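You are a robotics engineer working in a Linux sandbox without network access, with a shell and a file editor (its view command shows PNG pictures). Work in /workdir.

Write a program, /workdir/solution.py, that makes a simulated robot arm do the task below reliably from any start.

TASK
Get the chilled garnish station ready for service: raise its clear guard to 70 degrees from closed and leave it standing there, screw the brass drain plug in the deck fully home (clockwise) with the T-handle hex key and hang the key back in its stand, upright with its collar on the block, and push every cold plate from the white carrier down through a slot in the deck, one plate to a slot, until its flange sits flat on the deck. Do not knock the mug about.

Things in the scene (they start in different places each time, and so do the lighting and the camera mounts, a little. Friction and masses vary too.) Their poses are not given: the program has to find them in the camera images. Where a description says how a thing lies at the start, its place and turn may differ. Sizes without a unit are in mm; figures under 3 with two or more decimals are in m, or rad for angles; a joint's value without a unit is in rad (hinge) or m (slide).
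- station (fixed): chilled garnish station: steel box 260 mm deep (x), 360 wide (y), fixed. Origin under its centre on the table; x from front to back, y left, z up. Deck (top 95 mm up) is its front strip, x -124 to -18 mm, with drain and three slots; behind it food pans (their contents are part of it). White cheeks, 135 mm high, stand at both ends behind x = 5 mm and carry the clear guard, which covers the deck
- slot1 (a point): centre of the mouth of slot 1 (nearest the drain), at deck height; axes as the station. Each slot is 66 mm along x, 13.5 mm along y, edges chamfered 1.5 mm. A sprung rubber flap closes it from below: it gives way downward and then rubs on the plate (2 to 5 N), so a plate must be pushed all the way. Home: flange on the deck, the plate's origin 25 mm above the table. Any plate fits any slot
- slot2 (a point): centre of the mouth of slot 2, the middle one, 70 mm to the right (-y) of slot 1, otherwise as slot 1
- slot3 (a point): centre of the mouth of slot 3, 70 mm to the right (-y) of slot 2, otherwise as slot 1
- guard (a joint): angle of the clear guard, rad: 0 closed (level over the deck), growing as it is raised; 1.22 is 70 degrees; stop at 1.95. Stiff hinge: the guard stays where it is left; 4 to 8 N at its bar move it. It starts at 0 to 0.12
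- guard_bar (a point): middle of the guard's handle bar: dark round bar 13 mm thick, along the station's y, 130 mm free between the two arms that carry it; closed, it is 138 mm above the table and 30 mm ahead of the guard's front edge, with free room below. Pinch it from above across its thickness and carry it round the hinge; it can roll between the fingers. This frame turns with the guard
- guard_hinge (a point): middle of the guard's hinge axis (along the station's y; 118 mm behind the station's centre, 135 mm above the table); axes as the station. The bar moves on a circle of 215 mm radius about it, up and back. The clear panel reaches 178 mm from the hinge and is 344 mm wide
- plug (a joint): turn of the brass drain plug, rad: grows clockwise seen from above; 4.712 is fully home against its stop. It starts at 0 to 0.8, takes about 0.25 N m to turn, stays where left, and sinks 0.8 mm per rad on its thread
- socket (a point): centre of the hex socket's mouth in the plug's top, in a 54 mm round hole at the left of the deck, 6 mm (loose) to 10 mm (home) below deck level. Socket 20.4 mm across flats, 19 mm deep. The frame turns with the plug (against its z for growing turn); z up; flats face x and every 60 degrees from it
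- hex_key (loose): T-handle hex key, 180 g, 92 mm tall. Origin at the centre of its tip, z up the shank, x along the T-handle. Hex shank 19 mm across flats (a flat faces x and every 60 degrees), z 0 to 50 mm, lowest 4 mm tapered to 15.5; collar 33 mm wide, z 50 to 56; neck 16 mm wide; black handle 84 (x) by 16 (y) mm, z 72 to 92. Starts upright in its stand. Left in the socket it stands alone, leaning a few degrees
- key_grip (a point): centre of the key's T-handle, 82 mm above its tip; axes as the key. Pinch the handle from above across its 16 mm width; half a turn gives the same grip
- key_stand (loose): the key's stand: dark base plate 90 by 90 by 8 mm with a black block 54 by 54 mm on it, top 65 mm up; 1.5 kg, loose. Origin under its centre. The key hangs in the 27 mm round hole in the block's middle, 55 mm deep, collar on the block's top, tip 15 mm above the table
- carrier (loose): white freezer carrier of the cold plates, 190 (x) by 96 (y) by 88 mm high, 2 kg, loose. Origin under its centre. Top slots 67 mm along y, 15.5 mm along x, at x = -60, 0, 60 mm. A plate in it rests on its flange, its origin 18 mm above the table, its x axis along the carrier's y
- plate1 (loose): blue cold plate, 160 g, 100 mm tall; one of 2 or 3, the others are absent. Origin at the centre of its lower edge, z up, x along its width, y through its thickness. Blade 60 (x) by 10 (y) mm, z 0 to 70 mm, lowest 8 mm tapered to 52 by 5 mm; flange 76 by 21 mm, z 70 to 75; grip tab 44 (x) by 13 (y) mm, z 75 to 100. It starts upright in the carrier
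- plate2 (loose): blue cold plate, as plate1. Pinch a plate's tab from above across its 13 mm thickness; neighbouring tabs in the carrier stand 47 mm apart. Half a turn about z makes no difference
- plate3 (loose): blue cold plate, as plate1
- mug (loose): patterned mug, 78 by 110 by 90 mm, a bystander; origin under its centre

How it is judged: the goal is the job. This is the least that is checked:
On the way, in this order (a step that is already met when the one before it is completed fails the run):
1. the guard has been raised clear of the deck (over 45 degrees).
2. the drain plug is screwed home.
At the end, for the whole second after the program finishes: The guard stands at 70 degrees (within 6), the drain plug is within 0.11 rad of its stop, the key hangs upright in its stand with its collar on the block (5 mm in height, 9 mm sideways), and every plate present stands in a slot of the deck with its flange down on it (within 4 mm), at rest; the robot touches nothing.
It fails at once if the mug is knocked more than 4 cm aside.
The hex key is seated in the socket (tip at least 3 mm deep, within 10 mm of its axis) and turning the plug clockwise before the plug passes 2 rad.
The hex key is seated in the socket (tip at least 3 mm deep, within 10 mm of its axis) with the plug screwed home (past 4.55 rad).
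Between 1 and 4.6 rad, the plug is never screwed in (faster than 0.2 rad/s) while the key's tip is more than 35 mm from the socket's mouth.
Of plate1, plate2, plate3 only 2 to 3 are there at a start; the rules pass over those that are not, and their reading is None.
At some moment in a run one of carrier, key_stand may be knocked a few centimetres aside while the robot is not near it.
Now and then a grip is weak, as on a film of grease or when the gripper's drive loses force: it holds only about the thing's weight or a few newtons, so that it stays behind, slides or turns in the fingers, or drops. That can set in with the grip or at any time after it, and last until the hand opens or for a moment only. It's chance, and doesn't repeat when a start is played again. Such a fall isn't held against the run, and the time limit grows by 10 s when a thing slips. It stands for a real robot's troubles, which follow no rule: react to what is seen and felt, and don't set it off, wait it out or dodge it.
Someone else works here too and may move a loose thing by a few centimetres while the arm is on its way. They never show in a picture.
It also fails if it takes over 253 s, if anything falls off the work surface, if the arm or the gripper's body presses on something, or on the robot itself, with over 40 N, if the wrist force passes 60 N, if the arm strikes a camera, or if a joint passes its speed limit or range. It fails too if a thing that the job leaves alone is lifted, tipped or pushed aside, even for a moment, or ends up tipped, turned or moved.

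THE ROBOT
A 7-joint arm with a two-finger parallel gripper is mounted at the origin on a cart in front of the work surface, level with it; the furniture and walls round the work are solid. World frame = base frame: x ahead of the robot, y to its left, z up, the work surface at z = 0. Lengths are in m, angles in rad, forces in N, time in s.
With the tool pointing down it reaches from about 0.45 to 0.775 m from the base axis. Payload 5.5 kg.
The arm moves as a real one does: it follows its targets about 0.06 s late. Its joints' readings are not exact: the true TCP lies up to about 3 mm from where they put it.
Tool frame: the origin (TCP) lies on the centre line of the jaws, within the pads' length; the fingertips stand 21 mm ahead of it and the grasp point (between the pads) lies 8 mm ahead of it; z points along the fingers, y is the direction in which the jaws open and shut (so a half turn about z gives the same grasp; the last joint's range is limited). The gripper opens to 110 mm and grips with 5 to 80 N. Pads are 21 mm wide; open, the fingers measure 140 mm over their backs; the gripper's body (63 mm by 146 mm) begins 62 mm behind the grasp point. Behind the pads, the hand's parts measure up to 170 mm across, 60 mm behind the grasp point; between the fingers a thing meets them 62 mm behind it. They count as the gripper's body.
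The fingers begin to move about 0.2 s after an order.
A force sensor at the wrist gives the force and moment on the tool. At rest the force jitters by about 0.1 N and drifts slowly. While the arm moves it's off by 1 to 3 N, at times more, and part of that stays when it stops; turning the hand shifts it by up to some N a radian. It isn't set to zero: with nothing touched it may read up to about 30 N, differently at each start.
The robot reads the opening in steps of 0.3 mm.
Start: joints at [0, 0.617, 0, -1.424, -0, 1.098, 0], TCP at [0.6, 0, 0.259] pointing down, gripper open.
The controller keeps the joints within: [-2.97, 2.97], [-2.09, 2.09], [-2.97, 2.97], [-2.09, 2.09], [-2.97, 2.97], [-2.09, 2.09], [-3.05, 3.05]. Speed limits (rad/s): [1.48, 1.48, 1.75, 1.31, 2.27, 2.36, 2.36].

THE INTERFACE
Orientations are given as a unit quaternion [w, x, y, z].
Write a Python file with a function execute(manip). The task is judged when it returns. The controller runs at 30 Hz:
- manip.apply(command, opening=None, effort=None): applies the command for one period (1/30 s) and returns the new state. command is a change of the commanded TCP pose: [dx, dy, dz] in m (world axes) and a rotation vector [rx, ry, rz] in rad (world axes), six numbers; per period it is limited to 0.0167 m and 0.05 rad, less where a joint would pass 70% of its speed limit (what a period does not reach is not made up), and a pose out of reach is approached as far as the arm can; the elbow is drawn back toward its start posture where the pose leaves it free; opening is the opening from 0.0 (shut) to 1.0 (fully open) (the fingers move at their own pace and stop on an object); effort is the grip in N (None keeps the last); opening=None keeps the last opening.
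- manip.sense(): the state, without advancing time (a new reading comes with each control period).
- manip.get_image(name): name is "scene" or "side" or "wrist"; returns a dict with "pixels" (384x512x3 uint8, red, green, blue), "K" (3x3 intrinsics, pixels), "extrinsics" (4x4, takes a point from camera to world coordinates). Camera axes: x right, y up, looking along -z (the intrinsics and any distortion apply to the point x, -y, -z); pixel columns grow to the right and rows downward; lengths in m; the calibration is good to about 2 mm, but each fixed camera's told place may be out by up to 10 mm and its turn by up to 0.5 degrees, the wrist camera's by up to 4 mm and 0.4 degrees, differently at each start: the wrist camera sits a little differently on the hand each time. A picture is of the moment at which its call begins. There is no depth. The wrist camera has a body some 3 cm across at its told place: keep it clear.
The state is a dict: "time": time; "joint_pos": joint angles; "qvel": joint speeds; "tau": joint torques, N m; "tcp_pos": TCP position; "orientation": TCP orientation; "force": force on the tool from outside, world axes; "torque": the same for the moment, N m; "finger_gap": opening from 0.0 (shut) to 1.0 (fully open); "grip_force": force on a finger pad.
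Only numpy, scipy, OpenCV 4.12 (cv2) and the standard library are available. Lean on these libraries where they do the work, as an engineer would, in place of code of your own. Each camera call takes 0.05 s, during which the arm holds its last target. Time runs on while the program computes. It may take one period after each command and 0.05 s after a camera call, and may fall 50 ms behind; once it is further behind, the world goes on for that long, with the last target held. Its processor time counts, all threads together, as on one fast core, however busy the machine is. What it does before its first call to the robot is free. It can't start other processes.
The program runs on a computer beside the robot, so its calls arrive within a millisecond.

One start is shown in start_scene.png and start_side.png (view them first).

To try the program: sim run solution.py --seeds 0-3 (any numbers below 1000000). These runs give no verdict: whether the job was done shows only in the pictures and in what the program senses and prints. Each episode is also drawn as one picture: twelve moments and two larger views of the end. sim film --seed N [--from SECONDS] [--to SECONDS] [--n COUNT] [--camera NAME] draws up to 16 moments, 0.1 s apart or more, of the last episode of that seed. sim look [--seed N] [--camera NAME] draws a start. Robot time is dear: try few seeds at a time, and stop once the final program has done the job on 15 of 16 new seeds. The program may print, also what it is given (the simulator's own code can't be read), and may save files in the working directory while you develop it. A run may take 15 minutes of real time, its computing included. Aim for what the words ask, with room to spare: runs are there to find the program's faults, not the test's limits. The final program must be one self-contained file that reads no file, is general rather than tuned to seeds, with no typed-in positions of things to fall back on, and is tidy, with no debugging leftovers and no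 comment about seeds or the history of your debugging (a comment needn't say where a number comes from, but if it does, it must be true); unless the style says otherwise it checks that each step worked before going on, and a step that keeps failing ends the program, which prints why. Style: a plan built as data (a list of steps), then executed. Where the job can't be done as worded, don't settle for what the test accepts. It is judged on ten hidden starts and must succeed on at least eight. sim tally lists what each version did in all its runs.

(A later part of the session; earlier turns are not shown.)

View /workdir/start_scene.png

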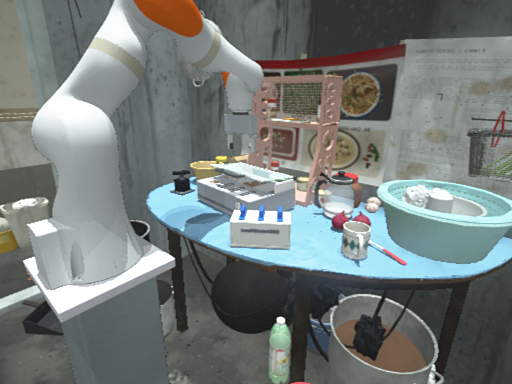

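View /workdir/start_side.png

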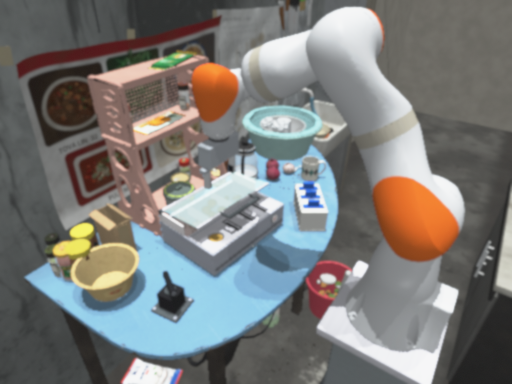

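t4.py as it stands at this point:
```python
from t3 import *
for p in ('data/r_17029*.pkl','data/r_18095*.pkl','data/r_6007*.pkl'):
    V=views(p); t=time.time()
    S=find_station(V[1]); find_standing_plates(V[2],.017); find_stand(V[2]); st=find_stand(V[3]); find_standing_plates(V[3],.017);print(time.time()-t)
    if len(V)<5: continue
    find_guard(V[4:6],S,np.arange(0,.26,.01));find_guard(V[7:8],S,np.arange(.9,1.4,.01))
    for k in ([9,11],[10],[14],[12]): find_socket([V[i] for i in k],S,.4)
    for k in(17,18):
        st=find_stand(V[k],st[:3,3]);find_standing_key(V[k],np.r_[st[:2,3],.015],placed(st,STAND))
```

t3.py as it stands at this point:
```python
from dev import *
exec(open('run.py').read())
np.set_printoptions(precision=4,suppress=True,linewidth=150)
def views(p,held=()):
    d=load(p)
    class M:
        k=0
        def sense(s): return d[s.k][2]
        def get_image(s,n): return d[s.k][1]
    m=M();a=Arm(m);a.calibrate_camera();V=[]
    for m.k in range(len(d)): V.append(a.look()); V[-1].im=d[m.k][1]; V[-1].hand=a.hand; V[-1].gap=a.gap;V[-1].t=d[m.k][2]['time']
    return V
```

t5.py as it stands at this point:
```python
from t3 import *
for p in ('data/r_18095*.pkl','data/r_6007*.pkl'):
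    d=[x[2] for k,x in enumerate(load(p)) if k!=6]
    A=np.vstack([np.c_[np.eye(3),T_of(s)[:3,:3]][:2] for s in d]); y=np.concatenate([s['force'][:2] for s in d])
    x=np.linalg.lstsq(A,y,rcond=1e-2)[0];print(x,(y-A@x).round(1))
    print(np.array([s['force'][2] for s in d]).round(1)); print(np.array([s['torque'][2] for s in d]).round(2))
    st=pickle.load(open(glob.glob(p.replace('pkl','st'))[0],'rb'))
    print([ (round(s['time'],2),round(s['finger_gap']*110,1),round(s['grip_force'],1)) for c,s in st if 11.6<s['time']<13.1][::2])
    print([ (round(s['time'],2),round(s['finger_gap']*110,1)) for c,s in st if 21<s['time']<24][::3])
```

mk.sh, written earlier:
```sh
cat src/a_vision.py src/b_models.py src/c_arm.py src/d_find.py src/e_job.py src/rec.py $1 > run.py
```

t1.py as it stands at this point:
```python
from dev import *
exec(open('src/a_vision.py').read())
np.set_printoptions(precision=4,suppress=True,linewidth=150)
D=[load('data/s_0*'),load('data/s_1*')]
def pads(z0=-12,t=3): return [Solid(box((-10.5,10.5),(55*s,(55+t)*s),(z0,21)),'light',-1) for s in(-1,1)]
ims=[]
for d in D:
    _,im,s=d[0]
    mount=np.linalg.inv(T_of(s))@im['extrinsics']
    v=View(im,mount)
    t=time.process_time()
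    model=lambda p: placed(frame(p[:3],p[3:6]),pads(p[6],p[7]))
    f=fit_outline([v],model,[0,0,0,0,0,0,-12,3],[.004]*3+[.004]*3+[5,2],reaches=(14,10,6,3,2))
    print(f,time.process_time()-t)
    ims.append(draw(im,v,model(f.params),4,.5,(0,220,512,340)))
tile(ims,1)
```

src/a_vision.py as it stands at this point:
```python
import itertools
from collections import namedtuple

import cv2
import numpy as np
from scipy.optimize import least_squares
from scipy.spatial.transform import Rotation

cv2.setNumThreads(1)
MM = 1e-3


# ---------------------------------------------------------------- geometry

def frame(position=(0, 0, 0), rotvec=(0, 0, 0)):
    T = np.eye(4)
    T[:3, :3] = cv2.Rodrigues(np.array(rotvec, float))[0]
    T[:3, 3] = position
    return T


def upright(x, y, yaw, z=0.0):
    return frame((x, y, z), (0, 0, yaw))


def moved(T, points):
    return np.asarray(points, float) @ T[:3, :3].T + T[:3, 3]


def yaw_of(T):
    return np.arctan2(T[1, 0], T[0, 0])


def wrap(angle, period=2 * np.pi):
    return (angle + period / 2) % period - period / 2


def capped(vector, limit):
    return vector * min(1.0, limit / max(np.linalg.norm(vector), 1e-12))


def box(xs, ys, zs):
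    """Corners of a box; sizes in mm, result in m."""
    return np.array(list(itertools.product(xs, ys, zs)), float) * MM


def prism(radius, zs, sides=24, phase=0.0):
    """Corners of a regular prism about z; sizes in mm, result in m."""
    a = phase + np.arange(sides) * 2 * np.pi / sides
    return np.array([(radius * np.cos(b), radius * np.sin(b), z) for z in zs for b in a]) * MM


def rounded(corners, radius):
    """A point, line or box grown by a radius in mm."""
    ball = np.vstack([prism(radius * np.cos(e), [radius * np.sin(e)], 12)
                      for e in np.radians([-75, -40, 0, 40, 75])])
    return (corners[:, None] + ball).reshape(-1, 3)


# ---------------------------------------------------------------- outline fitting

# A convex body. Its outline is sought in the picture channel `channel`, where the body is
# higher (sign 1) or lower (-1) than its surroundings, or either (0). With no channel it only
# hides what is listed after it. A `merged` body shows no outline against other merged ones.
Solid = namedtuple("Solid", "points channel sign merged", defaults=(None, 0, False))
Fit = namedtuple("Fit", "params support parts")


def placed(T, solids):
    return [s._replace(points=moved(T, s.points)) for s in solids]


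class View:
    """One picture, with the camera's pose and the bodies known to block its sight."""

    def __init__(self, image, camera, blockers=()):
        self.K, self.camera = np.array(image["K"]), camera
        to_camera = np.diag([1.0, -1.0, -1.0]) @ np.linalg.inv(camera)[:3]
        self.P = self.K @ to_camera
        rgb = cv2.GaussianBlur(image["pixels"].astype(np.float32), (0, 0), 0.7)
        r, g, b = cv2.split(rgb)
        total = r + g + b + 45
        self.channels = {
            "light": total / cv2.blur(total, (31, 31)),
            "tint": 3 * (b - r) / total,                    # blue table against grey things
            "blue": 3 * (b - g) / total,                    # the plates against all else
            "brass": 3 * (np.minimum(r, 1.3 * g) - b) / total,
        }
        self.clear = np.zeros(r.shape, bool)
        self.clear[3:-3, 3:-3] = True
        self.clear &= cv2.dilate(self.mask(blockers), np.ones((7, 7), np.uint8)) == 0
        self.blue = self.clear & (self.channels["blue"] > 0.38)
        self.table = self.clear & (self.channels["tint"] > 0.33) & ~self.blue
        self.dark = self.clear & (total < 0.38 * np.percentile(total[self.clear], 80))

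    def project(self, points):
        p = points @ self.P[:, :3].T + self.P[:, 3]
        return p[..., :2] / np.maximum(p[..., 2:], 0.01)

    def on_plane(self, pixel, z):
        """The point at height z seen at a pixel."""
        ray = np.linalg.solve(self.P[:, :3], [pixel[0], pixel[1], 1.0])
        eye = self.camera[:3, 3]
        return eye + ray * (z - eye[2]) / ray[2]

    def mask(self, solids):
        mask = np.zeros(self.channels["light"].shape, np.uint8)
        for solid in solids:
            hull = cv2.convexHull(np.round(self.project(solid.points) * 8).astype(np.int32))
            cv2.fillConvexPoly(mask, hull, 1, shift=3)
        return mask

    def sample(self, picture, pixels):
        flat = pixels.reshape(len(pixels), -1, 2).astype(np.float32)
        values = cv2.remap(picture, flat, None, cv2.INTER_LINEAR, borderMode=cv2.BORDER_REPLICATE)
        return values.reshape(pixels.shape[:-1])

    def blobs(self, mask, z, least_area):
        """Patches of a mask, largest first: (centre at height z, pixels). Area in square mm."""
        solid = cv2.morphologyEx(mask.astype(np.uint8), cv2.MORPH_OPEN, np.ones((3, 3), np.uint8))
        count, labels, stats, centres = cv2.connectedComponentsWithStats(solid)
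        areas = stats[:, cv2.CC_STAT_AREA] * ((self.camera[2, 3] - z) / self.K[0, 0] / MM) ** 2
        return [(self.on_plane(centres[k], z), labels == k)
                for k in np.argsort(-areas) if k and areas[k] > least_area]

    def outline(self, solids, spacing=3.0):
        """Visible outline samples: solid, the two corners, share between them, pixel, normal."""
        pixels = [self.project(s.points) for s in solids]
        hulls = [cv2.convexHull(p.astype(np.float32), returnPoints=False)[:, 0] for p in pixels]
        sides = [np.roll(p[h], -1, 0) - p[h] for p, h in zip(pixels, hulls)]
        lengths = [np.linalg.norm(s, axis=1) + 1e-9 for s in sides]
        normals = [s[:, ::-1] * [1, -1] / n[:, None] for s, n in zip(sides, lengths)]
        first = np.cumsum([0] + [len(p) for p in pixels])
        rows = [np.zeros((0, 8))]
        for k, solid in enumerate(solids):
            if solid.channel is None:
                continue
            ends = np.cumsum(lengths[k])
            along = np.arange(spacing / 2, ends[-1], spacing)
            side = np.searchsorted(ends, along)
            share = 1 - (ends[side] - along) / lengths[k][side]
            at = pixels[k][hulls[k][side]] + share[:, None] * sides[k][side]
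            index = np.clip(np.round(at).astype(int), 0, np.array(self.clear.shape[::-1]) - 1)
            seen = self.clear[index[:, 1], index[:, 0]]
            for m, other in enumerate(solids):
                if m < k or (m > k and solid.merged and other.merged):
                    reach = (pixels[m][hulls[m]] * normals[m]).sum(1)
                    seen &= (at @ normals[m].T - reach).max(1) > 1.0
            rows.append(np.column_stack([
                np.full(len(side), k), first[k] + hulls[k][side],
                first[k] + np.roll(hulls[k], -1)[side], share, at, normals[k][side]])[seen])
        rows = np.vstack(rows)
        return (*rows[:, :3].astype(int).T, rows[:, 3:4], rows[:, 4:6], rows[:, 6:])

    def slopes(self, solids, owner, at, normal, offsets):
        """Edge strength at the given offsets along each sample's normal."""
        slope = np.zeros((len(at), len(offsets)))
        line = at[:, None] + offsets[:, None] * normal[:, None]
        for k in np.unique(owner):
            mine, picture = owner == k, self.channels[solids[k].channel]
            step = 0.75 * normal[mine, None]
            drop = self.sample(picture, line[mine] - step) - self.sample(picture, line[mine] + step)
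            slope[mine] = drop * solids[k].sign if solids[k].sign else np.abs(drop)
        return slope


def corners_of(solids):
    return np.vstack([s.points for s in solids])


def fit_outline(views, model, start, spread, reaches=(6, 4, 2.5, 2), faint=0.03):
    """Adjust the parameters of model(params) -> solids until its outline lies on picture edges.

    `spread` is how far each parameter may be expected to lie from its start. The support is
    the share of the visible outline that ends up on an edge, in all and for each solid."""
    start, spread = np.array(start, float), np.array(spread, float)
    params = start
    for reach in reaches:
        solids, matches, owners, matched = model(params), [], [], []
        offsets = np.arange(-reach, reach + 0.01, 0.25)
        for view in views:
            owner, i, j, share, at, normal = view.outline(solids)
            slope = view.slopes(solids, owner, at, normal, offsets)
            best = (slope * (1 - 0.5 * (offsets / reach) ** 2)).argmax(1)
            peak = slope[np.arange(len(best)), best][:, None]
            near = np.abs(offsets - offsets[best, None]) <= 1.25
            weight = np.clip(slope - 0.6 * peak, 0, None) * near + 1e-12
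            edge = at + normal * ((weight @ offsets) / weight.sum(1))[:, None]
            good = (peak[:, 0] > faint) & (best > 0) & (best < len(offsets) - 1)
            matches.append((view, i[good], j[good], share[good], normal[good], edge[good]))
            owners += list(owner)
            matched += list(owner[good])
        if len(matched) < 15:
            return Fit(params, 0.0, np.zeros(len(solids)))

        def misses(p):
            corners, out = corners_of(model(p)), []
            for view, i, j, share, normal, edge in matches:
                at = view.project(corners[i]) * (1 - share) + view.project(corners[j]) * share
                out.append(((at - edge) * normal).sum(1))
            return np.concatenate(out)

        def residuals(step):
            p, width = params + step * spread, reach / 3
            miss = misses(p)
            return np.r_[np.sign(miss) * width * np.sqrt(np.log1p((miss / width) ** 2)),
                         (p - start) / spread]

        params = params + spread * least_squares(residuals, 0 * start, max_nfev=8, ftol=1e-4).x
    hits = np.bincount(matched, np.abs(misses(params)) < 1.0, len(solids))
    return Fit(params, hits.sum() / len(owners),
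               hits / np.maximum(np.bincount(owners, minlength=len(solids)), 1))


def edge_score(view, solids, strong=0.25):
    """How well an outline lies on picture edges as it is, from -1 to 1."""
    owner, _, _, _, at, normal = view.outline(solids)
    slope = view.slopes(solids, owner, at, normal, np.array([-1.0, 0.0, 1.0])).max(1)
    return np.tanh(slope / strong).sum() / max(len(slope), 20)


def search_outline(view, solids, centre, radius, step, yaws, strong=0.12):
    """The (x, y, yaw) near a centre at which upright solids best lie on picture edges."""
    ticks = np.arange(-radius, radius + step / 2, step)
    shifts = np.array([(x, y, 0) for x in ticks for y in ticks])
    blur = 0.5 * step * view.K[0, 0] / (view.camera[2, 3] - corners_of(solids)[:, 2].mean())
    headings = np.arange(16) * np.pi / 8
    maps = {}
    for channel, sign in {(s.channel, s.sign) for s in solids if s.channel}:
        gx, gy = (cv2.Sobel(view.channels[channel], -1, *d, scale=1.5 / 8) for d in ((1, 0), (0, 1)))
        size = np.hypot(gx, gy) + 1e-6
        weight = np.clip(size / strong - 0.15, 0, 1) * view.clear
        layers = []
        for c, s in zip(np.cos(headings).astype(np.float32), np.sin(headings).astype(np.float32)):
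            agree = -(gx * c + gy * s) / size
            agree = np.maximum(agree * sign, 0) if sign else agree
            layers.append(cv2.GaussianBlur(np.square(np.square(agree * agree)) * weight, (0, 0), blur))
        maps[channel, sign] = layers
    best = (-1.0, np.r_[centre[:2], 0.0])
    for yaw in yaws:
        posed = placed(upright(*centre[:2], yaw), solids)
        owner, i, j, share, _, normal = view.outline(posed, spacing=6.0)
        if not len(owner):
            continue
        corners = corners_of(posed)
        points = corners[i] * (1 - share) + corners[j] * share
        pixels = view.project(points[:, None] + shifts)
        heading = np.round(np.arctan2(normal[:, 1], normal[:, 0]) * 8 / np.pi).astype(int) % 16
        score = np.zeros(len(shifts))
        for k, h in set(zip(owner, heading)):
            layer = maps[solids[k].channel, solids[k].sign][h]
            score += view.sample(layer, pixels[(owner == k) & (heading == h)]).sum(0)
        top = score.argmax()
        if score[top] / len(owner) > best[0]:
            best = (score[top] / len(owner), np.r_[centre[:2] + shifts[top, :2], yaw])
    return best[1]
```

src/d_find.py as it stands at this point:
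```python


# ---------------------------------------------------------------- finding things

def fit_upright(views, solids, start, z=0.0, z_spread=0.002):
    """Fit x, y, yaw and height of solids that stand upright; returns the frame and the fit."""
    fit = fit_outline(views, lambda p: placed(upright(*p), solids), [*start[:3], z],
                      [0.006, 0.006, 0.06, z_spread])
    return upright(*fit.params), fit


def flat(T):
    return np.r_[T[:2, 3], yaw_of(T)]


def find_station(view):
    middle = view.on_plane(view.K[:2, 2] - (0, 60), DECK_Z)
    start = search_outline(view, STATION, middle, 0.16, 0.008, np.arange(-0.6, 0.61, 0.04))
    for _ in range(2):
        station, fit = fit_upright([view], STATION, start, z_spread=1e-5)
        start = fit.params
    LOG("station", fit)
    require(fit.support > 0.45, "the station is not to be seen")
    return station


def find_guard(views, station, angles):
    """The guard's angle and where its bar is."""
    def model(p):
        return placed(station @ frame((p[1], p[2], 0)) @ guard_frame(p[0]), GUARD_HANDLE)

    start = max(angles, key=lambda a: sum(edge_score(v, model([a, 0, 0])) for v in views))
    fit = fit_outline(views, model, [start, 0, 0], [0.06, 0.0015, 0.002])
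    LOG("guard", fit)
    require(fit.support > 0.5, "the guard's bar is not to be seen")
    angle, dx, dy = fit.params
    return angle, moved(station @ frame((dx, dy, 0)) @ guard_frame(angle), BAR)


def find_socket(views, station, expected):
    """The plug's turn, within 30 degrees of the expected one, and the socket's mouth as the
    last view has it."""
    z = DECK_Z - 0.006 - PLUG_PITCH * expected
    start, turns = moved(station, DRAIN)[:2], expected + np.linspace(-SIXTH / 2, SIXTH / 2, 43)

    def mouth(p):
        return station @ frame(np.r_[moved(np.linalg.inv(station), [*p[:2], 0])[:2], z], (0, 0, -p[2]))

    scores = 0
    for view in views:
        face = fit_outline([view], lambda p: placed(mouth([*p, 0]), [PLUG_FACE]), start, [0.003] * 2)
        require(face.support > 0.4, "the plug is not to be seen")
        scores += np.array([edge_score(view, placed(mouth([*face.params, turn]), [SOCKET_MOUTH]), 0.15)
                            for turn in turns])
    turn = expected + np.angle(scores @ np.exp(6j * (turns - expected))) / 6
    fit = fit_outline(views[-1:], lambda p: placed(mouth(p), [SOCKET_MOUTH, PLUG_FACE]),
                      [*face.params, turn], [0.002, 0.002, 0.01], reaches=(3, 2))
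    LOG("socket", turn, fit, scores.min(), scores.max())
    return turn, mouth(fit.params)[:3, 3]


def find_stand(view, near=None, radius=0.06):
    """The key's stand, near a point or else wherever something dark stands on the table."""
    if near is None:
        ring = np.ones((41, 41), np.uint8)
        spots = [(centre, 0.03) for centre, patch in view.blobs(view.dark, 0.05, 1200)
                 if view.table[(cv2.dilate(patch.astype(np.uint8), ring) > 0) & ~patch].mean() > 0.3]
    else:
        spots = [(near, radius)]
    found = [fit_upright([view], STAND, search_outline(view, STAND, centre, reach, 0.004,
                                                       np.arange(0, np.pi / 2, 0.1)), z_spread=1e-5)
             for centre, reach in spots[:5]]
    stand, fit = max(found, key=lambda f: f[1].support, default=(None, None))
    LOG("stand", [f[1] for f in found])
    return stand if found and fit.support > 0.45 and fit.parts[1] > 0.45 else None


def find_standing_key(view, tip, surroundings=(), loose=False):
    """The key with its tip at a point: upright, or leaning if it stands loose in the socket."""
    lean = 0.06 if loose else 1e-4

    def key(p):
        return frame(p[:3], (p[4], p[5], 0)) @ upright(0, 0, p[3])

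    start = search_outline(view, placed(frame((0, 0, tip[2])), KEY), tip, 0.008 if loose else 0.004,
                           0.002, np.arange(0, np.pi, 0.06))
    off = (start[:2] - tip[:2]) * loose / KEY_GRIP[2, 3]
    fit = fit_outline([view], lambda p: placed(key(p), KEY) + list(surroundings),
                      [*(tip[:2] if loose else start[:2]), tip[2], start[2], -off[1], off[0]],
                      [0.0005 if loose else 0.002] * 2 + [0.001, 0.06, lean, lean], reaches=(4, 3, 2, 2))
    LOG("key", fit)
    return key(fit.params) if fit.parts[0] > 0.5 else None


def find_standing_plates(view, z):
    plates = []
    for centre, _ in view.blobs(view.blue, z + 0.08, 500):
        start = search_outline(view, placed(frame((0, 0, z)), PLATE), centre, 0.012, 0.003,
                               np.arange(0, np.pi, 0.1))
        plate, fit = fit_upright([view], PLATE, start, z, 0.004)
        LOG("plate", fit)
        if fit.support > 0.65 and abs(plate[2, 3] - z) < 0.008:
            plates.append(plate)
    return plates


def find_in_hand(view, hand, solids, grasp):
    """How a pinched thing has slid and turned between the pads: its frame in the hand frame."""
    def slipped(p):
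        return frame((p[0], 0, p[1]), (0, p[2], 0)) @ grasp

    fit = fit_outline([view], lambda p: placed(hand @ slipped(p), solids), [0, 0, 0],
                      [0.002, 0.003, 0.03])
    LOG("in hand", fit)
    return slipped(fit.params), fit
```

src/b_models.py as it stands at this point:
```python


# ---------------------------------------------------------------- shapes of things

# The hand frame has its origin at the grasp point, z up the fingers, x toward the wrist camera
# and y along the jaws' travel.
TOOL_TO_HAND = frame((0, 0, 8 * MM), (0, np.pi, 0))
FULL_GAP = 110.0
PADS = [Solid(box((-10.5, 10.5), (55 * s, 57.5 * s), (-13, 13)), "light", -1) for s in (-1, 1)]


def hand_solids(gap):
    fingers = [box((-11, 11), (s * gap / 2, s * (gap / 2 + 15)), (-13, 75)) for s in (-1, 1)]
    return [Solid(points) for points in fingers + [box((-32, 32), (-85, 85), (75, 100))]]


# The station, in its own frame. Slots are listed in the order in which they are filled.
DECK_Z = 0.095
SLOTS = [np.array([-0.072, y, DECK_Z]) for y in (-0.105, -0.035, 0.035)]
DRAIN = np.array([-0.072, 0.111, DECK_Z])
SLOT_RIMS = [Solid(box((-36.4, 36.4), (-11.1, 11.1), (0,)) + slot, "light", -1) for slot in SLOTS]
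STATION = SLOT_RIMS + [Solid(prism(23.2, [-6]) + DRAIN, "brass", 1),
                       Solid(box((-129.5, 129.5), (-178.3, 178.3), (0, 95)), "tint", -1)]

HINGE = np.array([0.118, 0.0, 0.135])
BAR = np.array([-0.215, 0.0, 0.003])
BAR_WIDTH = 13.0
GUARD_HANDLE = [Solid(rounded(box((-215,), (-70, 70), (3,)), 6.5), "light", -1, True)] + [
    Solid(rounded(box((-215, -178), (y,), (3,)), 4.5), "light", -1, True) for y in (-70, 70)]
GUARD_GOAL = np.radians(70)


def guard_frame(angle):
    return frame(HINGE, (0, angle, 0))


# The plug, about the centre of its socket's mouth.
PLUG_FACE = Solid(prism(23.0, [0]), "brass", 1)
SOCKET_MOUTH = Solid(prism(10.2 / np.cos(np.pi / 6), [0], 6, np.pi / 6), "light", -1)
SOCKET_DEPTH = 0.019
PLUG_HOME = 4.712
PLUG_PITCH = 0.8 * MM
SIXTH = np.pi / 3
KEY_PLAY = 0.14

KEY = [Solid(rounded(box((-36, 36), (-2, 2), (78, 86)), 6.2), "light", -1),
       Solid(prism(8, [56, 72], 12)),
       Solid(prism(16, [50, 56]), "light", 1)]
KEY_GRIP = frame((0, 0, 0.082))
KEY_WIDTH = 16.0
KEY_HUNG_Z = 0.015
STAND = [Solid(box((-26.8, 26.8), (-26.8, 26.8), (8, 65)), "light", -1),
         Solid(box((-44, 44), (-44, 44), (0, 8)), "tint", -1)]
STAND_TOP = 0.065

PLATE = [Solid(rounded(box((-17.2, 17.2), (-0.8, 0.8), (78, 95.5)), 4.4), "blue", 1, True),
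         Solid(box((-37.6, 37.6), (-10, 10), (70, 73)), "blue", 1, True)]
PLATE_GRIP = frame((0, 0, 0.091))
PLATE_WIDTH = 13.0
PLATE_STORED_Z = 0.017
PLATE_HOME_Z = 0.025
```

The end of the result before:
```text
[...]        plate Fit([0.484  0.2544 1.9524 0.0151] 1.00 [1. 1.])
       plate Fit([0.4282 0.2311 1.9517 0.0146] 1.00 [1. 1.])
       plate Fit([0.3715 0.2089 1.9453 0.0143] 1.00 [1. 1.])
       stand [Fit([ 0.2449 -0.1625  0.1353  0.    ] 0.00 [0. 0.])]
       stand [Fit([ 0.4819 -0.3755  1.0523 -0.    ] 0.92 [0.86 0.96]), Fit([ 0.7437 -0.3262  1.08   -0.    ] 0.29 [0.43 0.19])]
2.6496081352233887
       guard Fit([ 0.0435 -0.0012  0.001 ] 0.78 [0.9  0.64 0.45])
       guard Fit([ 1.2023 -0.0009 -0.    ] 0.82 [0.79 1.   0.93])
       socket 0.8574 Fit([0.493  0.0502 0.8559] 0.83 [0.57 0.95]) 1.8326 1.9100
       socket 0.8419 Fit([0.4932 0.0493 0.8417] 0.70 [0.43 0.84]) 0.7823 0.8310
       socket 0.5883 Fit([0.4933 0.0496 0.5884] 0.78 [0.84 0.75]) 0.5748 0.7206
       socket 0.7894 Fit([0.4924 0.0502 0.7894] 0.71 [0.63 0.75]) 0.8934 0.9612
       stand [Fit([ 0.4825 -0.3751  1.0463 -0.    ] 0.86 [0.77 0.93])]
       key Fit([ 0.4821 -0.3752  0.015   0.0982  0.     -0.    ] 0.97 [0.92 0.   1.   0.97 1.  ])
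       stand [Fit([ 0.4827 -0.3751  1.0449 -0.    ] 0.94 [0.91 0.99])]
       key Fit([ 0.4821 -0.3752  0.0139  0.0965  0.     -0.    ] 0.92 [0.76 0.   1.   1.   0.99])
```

```bash
cd /workdir; python3 - <<'E'
s=open('src/a_vision.py').read()
s=s.replace('def edge_score(view, solids, strong=0.25):','def edge_score(view, solids, slack=1.0):').replace("np.array([-1.0, 0.0, 1.0])).max(1)","np.array([-slack, 0.0, slack])).max(1)").replace("np.tanh(slope / strong).sum()","np.tanh(slope / 0.25).sum()")
open('src/a_vision.py','w').write(s)
s=open('src/d_find.py').read()
s=s.replace("np.linspace(-SIXTH / 2, SIXTH / 2, 43)","np.arange(-12, 12) * SIXTH / 24").replace("[SOCKET_MOUTH]), 0.15)","[SOCKET_MOUTH]), 0.0)")
s=s.replace('''    for _ in range(2):
        station, fit = fit_upright([view], STATION, start, z_spread=1e-5)
        start = fit.params
''','''    nudges = [(0, 0, 0)] + [sign * d for sign in (-1, 1) for d in np.diag([0.004, 0.004, 0.02])]
    station, fit = max((fit_upright([view], STATION, start + nudge, z_spread=1e-5) for nudge in nudges),
                       key=lambda found: found[1].support)
''')
open('src/d_find.py','w').write(s)
E
sh mk.sh; python3 t4.py | grep -E "socket|station"
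```

```text
       station Fit([ 0.512  -0.1046  0.1333 -0.    ] 0.73 [0.86 0.91 0.93 0.62 0.66])
       station Fit([ 0.5292  0.032  -0.1473 -0.    ] 0.80 [0.95 0.95 0.93 0.74 0.75])
       socket 0.2587 Fit([0.4752 0.1518 0.2585] 0.94 [1.  0.9]) 1.0586 1.5094
       socket 0.2532 Fit([0.4758 0.1516 0.2532] 0.77 [0.77 0.77]) 0.0554 0.1421
       socket 0.2489 Fit([0.4761 0.1515 0.2495] 0.69 [0.63 0.71]) 0.0335 0.1432
       socket 0.2441 Fit([0.4748 0.1514 0.2442] 0.82 [0.93 0.77]) 0.3239 0.5205
       station Fit([ 0.5513 -0.0701 -0.1163  0.    ] 0.52 [0.53 0.69 0.78 0.76 0.42])
       socket 0.5436 Fit([0.4929 0.05   0.5432] 0.89 [1.   0.84]) 1.2501 1.6694
       socket 0.5511 Fit([0.493  0.0494 0.551 ] 0.78 [0.8  0.77]) 0.4466 0.6174
       socket 0.5433 Fit([0.4933 0.0496 0.5432] 0.81 [0.92 0.75]) 0.2377 0.4908
       socket 0.5077 Fit([0.4924 0.0502 0.508 ] 0.82 [1.   0.73]) 0.5661 0.7716
```

```bash
cd /workdir; cat > t5.py <<'E'
from t3 import *
V=views('data/r_6007*.pkl');S=find_station(V[1]);S2,f=fit_upright([V[1]],STATION,[0.5488, -0.0698, -0.1268],z_spread=1e-5);print(f)
tile([draw(V[1].im,V[1],placed(s,STATION),3,crop=(130,0,512,260)) for s in(S,S2)],2)
E
python3 t5.py
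```

View /workdir/a.png

```text
       station Fit([ 0.5513 -0.0701 -0.1163  0.    ] 0.52 [0.53 0.69 0.78 0.76 0.42])
Fit(params=array([ 0.5513, -0.0701, -0.1163,  0.    ]), support=np.float64(0.5200845665961945), parts=array([0.5333, 0.6889, 0.7778, 0.7647, 0.4276]))
```

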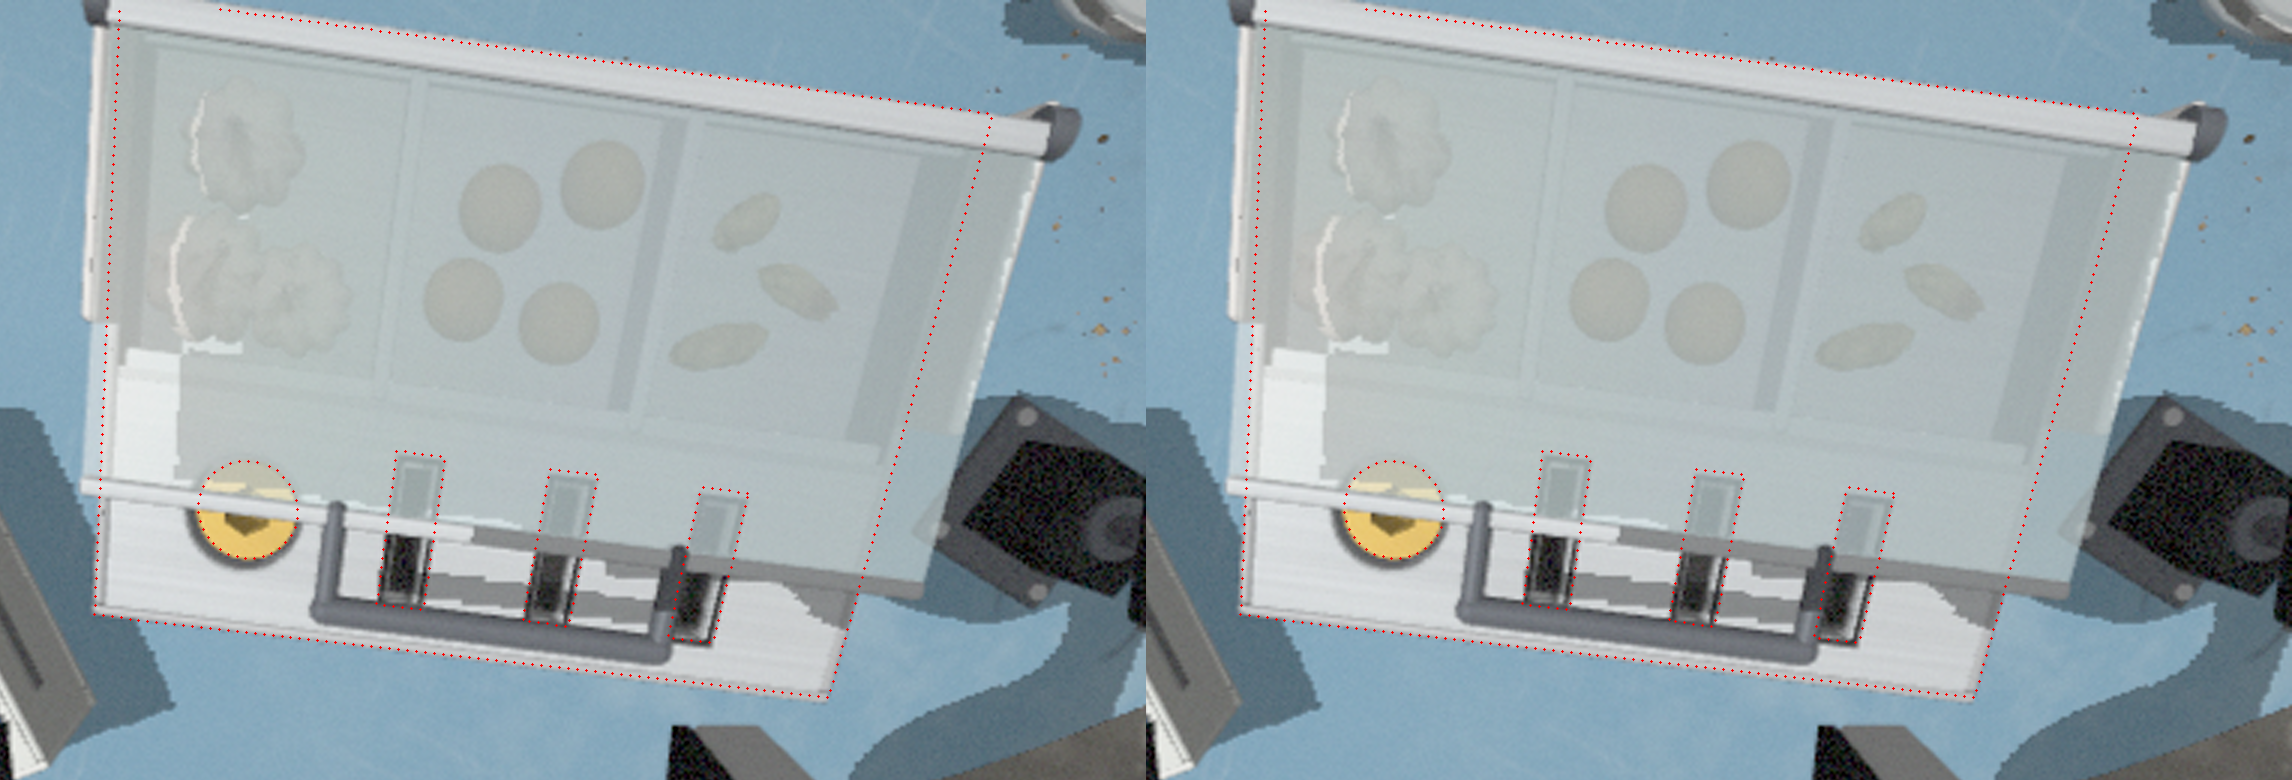

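```bash
cd /workdir; python3 - <<'E'
s=open('src/b_models.py').read()
s=s.replace('''                       Solid(box((-129.5, 129.5), (-178.3, 178.3), (0, 95)), "tint", -1)]''','''                       Solid(box((-10, 140), (-200, 200), (0, 135))),
                       Solid(box((-129.5, 0), (-178.3, 178.3), (0, 95)), "tint", -1)]''')
s=s.replace('Solid(box((-10, 140), (-200, 200), (0, 135))),','Solid(box((-5, 140), (-220, 220), (0, 95))),')
open('src/b_models.py','w').write(s)
s=open('src/d_find.py').read()
a=s.index("    nudges =");b=s.index('    LOG("station"')
s=s[:a]+"    station, fit = fit_upright([view], STATION, start, z_spread=1e-5)\n"+s[b:]
open('src/d_find.py','w').write(s)
E
sh mk.sh; python3 t4.py | grep -E "station"; time sim run run.py --seeds 1-3
```

```text
       station Fit([ 0.5128 -0.1044  0.1341  0.    ] 0.81 [0.84 0.95 0.93 0.69 0.   0.73])
       station Fit([ 0.5297  0.032  -0.1463  0.    ] 0.92 [0.95 0.95 0.93 0.76 0.   0.94])
       station Fit([ 0.5497 -0.0705 -0.1253  0.    ] 0.92 [0.78 0.96 0.91 0.88 0.   0.96])
seed 1: ran (63.17 s, 0.62 s of it while the program computed)
  peaks (forces smoothed over 0.04 s; joint_speed as a share of its limit): {'wrist_N': 33.59, 'joint_speed': 0.7}; upsets: ['key_stand knocked at 37.2 s']
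  printed:
    data/r_17029_15994
       0.0 s  done: calibrate the wrist camera
           station Fit([ 0.5128 -0.1044  0.1341  0.    ] 0.80 [0.84 0.93 0.93 0.69 0.   0.73])
       1.2 s  done: find the station
           plate Fit([0.5737 0.2201 1.2213 0.0163] 1.00 [0. 1.])
           plate Fit([0.6296 0.1996 1.2208 0.0153] 1.00 [0. 1.])
           stand [Fit([ 0.5308 -0.4499  0.5479  0.    ] 0.94 [0.9  0.98])]
       6.2 s  done: find the stand and the plates
           guard Fit([ 0.1095  0.0008 -0.0001] 0.75 [0.89 0.39 0.48])
           guard Fit([ 1.2025  0.0004 -0.0006] 0.66 [0.66 0.42 0.92])
      20.8 s  done: raise the guard
           deck Fit([ 0.5135 -0.1042  0.1341 -0.    ] 0.95 [0.93 1.   1.   0.69 0.   0.99])
           socket 0.4891 Fit([ 0.4272 -0.004   0.4888] 1.00 [1. 1.]) 0.5827 0.8990
      25.8 s  done: measure the deck and the plug
           stand [Fit([ 0.5315 -0.45    0.5479 -0.    ] 0.85 [0.77 0.91])]
           stand [Fit([ 0.5315 -0.45    0.5479 -0.    ] 0.85 [0.77 0.91])]
           key Fit([ 0.5314 -0.4502  0.0149  0.1058  0.     -0.    ] 0.92 [0.81 0.   1.   0.92 0.99])
           stand [Fit([ 0.532  -0.4503  0.5485 -0.    ] 0.92 [0.88 0.96])]
           key Fit([ 0.531  -0.4506  0.014   0.1044  0.     -0.    ] 0.91 [0.78 0.   1.   0.98 0.96])
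           in hand Fit([ 0.0006 -0.0011 -0.0393] 0.60 [0.74 0.   0.  ])
           insert (0, 0) -0.0100 [ 2.1034 -0.8144  0.3626 -0.2179 -0.5661 -0.0031] [ 0.     0.    -0.017  0.     0.     0.   ]
           inserted -0.0019 [-2.3152 -0.8402 35.2656 -0.2281  0.6349  0.0046] [ 0.      0.     -0.0025  0.      0.      0.    ] 15.5533
           turn 0.3500 [ 1.8973 -1.0436 -0.0093 -0.2148 -0.543   0.0003] 15.5533
           turn 0.6100 [ 3.2956 -3.4731  0.1452 -0.8977 -0.8579  0.2828] 15.5533
           turn 1.0100 [ 1.3253 -2.6814  2.3986 -0.821  -0.4011  0.3758] 15.5533
           turn 1.4100 [-0.2721 -3.7512  4.4095 -0.6955  0.1368  0.4825] 15.5533
           turn 1.8100 [-3.5369 -1.6776  4.9059 -0.4142  0.5827  0.5738] 15.5533
           turn 2.2100 [-2.6357 -0.4051  4.8834 -0.0579  0.708   0.6519] 15.5533
           turn 2.6100 [-3.7427  1.4593  4.0204  0.5281  0.6362  0.6854] 15.5533
           turn 3.0100 [-3.1958  4.3232  2.7024  0.8744  0.3743  0.6854] 15.5533
           turn 3.4100 [-1.6014  4.2912  1.4372  0.8996  0.1711  0.6419] 15.5533
           turn 3.8100 [ 0.009   3.7856 -0.5773  0.7528 -0.1427  0.5701] 15.5533
           turn 4.2100 [ 2.7691  3.2695 -3.8562  0.7343 -0.6112  0.4764] 15.5533
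           turn 4.4800 [ 2.6541  2.281  -4.2243  0.4483 -0.8543  0.3959] 15.5533
           turn 4.6100 [ 3.0104  2.3554 -4.1763  0.5209 -0.7928  0.3614] 15.5533
           turn 4.7300 [ 2.6481  2.367  -3.5186  0.3719 -0.8198  0.3332] 15.5533
           turn 4.8600 [ 2.2303  2.0321 -0.4742  0.2937 -0.7344  0.4784] 15.5533
           turn 4.9800 [ 3.238   1.9334  1.9541  0.2771 -0.744   0.3599] 15.5533
           turn 5.1100 [ 3.0569  1.3895  3.555   0.1979 -0.729   0.2397] 15.5533
      48.8 s  failed to screw the plug home: the plug's stop was not felt
      49.0 s  failed to screw the plug home: it does not come out
           in hand Fit([-0.0009  0.0009  0.0144] 0.63 [0.68 0.   0.29])
           insert (0, 0) -0.0099 [ 3.5809 -1.839   0.6166 -0.4798 -0.9416  0.018 ] [ 0.     0.    -0.017 -0.     0.     0.   ]
           inserted -0.0050 [ 0.0072 -2.613  24.7276 -0.6662  0.0327  0.1146] [ 0.0004 -0.     -0.0055 -0.      0.      0.    ] 15.5533
           turn 4.6300 [ 2.5468 -2.9897 -2.4284 -0.7046 -0.6845  0.23  ] 15.5533
           turn 4.6300 [ 2.7433 -3.1206 -1.9929 -0.714  -0.6812  0.2308] 15.5533
           turn 4.7500 [ 2.364  -2.7783 -1.4647 -0.6911 -0.5579  0.2587] 15.5533
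           turn 4.7600 [ 2.3924 -2.6333 -1.6599 -0.696  -0.5497  0.2622] 15.5533
           turn 4.8800 [ 1.4926 -2.9953  0.8942 -0.7414 -0.3717  0.5157] 15.5533
           turn 4.8800 [ 1.1033 -3.0847  1.3578 -0.7195 -0.3723  0.5117] 15.5533
           turn 5.0000 [ 0.6106 -3.0954  2.5796 -0.6176 -0.1983  0.4107] 15.5533
           turn 5.0100 [ 0.3144 -2.9211  2.9259 -0.5915 -0.1797  0.4674] 15.5533
           turn 5.1300 [ 0.0447 -2.4832  4.2638 -0.614  -0.0375  0.438 ] 15.5533
           turn 5.1300 [-0.2358 -2.4619  2.9611 -0.6025 -0.0487 -0.1143] 15.5533
      61.7 s  failed to screw the plug home: the plug's stop was not felt
      61.9 s  failed to screw the plug home: it does not come out
    Giving up: could not screw the plug home in 4 tries.
seed 2: ran (50.41 s, 0.68 s of it while the program computed)
  peaks (forces smoothed over 0.04 s; joint_speed as a share of its limit): {'wrist_N': 32.02, 'joint_speed': 0.62}
  printed:
    data/r_6007_18012
       0.0 s  done: calibrate the wrist camera
           station Fit([ 0.5497 -0.0705 -0.1253  0.    ] 0.92 [0.78 0.96 0.91 0.88 0.   0.96])
       1.2 s  done: find the station
           plate Fit([0.3708 0.2097 1.9574 0.0141] 1.00 [1. 1.])
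           plate Fit([0.4275 0.2321 1.9471 0.0144] 1.00 [1. 1.])
           plate Fit([0.4834 0.2551 1.9591 0.0148] 1.00 [1. 1.])
           stand [Fit([ 0.4821 -0.3752  1.0433 -0.    ] 0.93 [0.84 1.  ])]
       6.4 s  done: find the stand and the plates
           guard Fit([0.0449 0.0004 0.0009] 0.81 [0.93 0.6  0.44])
           guard Fit([1.1996 0.0007 0.0008] 0.73 [0.74 0.5  0.85])
      20.8 s  done: raise the guard
           deck Fit([ 0.5503 -0.07   -0.1261 -0.    ] 0.94 [1.   1.   1.   0.77 0.   0.91])
           socket 0.5233 Fit([0.4929 0.0499 0.5216] 1.00 [1. 1.]) 1.2204 1.7006
      25.8 s  done: measure the deck and the plug
           stand [Fit([ 0.4823 -0.3751  1.0473 -0.    ] 0.85 [0.73 0.93])]
           stand [Fit([ 0.4823 -0.3751  1.0473 -0.    ] 0.85 [0.74 0.93])]
           key Fit([ 0.4821 -0.3751  0.0148  0.0982  0.     -0.    ] 0.95 [0.95 0.   1.   0.91 0.98])
           stand [Fit([ 0.4829 -0.3751  1.0464 -0.    ] 0.93 [0.89 0.99])]
           key Fit([ 0.4823 -0.3753  0.014   0.0954  0.     -0.    ] 0.93 [0.83 0.   1.   0.98 0.99])
           in hand Fit([-0.0021 -0.0003  0.0164] 0.68 [0.68 0.   0.67])
           insert (0, 0) -0.0101 [ 0.0268 -0.0441 -0.0989 -0.0002 -0.0009  0.0034] [ 0.     0.    -0.017 -0.     0.     0.   ]
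           inserted -0.0018 [-5.0728 -1.2366 33.3511 -0.2332  1.3455 -0.0021] [ 0.      0.     -0.0025 -0.      0.      0.    ] 15.5533
           turn 0.4600 [ 0.1654 -1.0878  0.5283 -0.2341 -0.2242  0.0169] 15.5533
           turn 0.8300 [ 0.8445 -2.7795  0.349  -0.8185 -0.4821  0.273 ] 15.5533
           turn 1.2300 [ 0.7984 -2.7889  1.3402 -1.012  -0.2216  0.2841] 15.5533
           turn 1.6300 [-0.0767 -2.6578  1.1877 -1.0542  0.0649  0.2919] 15.5533
           turn 2.0300 [-1.5164 -1.5727  1.6741 -1.0135  0.3939  0.2631] 15.5533
           turn 2.4300 [-1.5879 -0.9766  1.2159 -0.897   0.6912  0.2424] 15.5533
           turn 2.8300 [-1.6727 -0.3489  1.3562 -0.6538  0.9102  0.2048] 15.5533
           turn 3.2300 [-2.2059  1.3997  1.2254 -0.3161  1.022   0.167 ] 15.5533
           turn 3.6300 [-1.2139  1.1418  0.147   0.0764  1.0175  0.1301] 15.5533
           turn 4.0300 [-0.5998  2.7137 -1.0278  0.311   0.8888  0.0907] 15.5533
           turn 4.4300 [ 0.1098  1.946  -2.7464  0.4513  0.6536  0.06  ] 15.5533
           turn 4.5600 [ 0.6395  2.2968 -3.0324  0.4773  0.5228  0.0722] 15.5533
           turn 4.6800 [ 1.0809  2.1067 -2.6287  0.5165  0.4428  0.0747] 15.5533
           turn 4.8100 [ 0.91    2.2348 -2.4677  0.5489  0.3649  0.1141] 15.5533
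           turn 4.9300 [1.3887 2.1931 1.5523 0.529  0.4332 0.4223] 15.5533
           turn 5.0600 [0.5169 2.3654 3.0537 0.5798 0.3851 0.2433] 15.5533
           turn 5.1800 [ 0.9271  1.9409  3.8562  0.6022  0.3454 -0.0035] 15.5533
      48.4 s  failed to screw the plug home: the plug's stop was not felt
      48.7 s  failed to screw the plug home: it does not come out
      48.9 s  failed to screw the plug home: it does not come out
      49.1 s  failed to screw the plug home: it does not come out
    Giving up: could not screw the plug home in 4 tries.
seed 3: ran (63.38 s, 0.77 s of it while the program computed)
  peaks (forces smoothed over 0.04 s; joint_speed as a share of its limit): {'wrist_N': 36.65, 'joint_speed': 0.62}; upsets: ['key_stand knocked at 33.5 s']
  printed:
    data/r_87_20505
       0.0 s  done: calibrate the wrist camera
           station Fit([ 0.5212 -0.0626  0.0237  0.    ] 0.88 [0.77 0.93 0.93 0.7  0.   0.94])
       1.2 s  done: find the station
           plate Fit([0.5283 0.3694 2.6909 0.0147] 1.00 [0. 1.])
           plate Fit([0.502  0.3149 2.6941 0.015 ] 1.00 [0. 1.])
           plate Fit([0.4747 0.2605 2.6909 0.0143] 1.00 [0. 1.])
           stand [Fit([ 0.5438 -0.3148  1.2715 -0.    ] 0.88 [0.77 0.96])]
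       6.4 s  done: find the stand and the plates
           guard Fit([ 0.0741  0.0008 -0.0003] 0.82 [0.9  0.78 0.43])
           guard Fit([ 1.1946  0.0019 -0.0008] 0.94 [0.97 0.67 0.92])
      20.6 s  done: raise the guard
           deck Fit([ 0.5218 -0.0628  0.0235 -0.    ] 0.97 [1.   1.   0.97 0.77 0.   1.  ])
           socket 0.1602 Fit([0.4471 0.0462 0.1612] 1.00 [1. 1.]) 0.9566 1.3952
      25.6 s  done: measure the deck and the plug
           stand [Fit([ 0.5441 -0.315   1.2699 -0.    ] 0.91 [0.84 0.96])]
           stand [Fit([ 0.5441 -0.315   1.2699 -0.    ] 0.91 [0.84 0.96])]
           key Fit([ 0.5442 -0.3154  0.0143  0.2019  0.     -0.    ] 0.97 [0.91 0.   1.   1.   1.  ])
           stand [Fit([ 0.5448 -0.3154  1.2713 -0.    ] 0.83 [0.68 0.98])]
           key Fit([ 0.5442 -0.316   0.0143  0.1983  0.     -0.    ] 0.84 [0.75 0.   0.96 0.76 0.98])
           in hand Fit([-0.0015 -0.001   0.029 ] 0.66 [0.7  0.   0.33])
           insert (0, 0) -0.0100 [ 1.9152 -0.3671  0.1683 -0.1022 -0.518  -0.0061] [ 0.     0.    -0.017  0.     0.     0.   ]
           inserted -0.0013 [-3.3347 -0.6729 38.7095 -0.1793  0.8196 -0.0045] [ 0.     0.    -0.002  0.     0.     0.   ] 15.5533
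           turn 0.0200 [ 1.6975 -0.3179  0.5518 -0.0748 -0.5132 -0.0029] 15.5533
           turn 0.0300 [ 1.7382 -0.7623  0.7005 -0.1568 -0.5578  0.0036] 15.5533
           turn 0.2800 [ 3.6447 -1.846   0.8629 -0.5313 -1.006   0.2457] 15.5533
           turn 0.3100 [ 2.9259 -2.1689  0.901  -0.5686 -0.9592  0.2455] 15.5533
           turn 0.6800 [ 2.6503 -2.8811  2.5033 -0.7949 -0.6033  0.2684] 15.5533
           turn 0.7100 [ 2.0804 -2.9627  1.8195 -0.7993 -0.5701  0.2705] 15.5533
           turn 1.0800 [ 0.7003 -2.0437  2.1464 -0.6013 -0.2253  0.2811] 15.5533
           turn 1.1100 [ 0.1539 -1.2712  2.1689 -0.5918 -0.1751  0.284 ] 15.5533
           turn 1.4800 [-1.1697 -1.6497  3.2941 -0.4998  0.222   0.286 ] 15.5533
           turn 1.5100 [-1.0358 -1.6673  3.6983 -0.4892  0.2484  0.2761] 15.5533
           turn 1.8800 [-2.6319 -1.9657  4.0656 -0.3256  0.5815  0.2742] 15.5533
           turn 1.9100 [-2.0794 -2.0319  4.4597 -0.2929  0.6072  0.2706] 15.5533
           turn 2.2800 [-3.6801  0.1076  3.2084  0.037   0.7677  0.2602] 15.5533
           turn 2.3100 [-3.8815 -0.131   3.3671  0.0593  0.7676  0.261 ] 15.5533
           turn 2.6800 [-2.9108  1.6289  2.4826  0.5476  0.6723  0.2455] 15.5533
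           turn 2.7100 [-2.1744  2.8987  1.5594  0.5628  0.6624  0.2347] 15.5533
           turn 3.0800 [-2.2872  2.7699  1.911   0.9211  0.5534  0.2063] 15.5533
           turn 3.1100 [-2.1924  3.3452  1.5936  0.9346  0.5384  0.2089] 15.5533
           turn 3.4800 [-1.1662  4.2319  0.4596  0.8669  0.3731  0.1866] 15.5533
           turn 3.5100 [-1.3207  3.598  -0.4277  0.8865  0.3554  0.1819] 15.5533
           turn 3.8800 [-0.2435  3.6858 -0.6559  0.8882  0.0566  0.1667] 15.5533
           turn 3.9100 [ 0.2553  4.1602 -0.7185  0.8889  0.0381  0.1618] 15.5533
           turn 4.2800 [ 0.7276  3.3631 -1.2141  0.7831 -0.3426  0.1567] 15.5533
           turn 4.3100 [ 1.3343  2.2233 -1.8781  0.768  -0.3706  0.1615] 15.5533
           turn 4.5000 [ 2.4659  2.8892 -3.7999  0.7506 -0.6186  0.154 ] 15.5533
           turn 4.5100 [ 2.3093  2.5764 -3.7986  0.7268 -0.6236  0.1543] 15.5533
           turn 4.6200 [ 2.7659  2.3438 -3.9806  0.6378 -0.69    0.1556] 15.5533
           turn 4.6300 [ 2.7179  2.4458 -4.0542  0.6227 -0.7014  0.155 ] 15.5533
           turn 4.7500 [ 2.6496  2.3842 -3.5     0.5987 -0.7128  0.1473] 15.5533
           turn 4.7600 [ 2.8987  2.4457 -3.5158  0.5928 -0.7308  0.1551] 15.5533
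           turn 4.8700 [ 2.557   2.03   -0.2794  0.5086 -0.6128  0.3646] 15.5533
           turn 4.8800 [ 2.2602  1.9609 -0.2922  0.4908 -0.6133  0.4103] 15.5533
           turn 5.0000 [ 2.3593  1.7284  1.2926  0.4737 -0.634   0.205 ] 15.5533
           turn 5.0100 [ 2.1848  1.9924  1.8568  0.4692 -0.645   0.2402] 15.5533
           turn 5.1200 [ 2.4484  1.8385  3.7386  0.3831 -0.6262  0.2091] 15.5533
           turn 5.1300 [ 2.4733  1.8404  3.0204  0.3822 -0.6617  0.2234] 15.5533
      49.2 s  failed to screw the plug home: the plug's stop was not felt
      49.4 s  failed to screw the plug home: it does not come out
           in hand Fit([ 0.0004 -0.0038 -0.0626] 0.67 [0.81 0.   0.15])
           insert (0, 0) -0.0100 [ 2.9764 -1.2266  0.5911 -0.3506 -0.7801  0.0133] [ 0.     0.    -0.017  0.     0.     0.   ]
           inserted -0.0048 [-2.2329 -2.9473 36.9339 -0.7363  0.5849  0.0178] [ 0.0003  0.     -0.0055  0.      0.      0.    ] 15.5533
           turn 4.5800 [ 3.0491 -1.8789  0.2118 -0.5226 -0.7389  0.0313] 15.5533
           turn 4.7000 [ 2.4059 -2.9631  0.6747 -0.6733 -0.6358  0.2312] 15.5533
           turn 4.8300 [ 1.731  -2.7414  1.2826 -0.7302 -0.5276  0.3321] 15.5533
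           turn 4.9500 [ 1.4506 -2.7492  2.8404 -0.7199 -0.3844  0.3704] 15.5533
           turn 5.0800 [ 1.3726 -2.2161  3.6632 -0.6825 -0.2659  0.3062] 15.5533
           turn 5.2000 [ 0.4278 -2.7753  4.0979 -0.5953 -0.1204 -0.2333] 15.5533
      61.9 s  failed to screw the plug home: the plug's stop was not felt
      62.1 s  failed to screw the plug home: it does not come out
    Giving up: could not screw the plug home in 4 tries.
seed 1 drawn, picture: /workdir/pics/film_8_1.png
seed 2 drawn, picture: /workdir/pics/film_8_2.png
seed 3 drawn, picture: /workdir/pics/film_8_3.png
3 run

real	2m28.601s
user	0m0.054s
sys	0m0.024s
```

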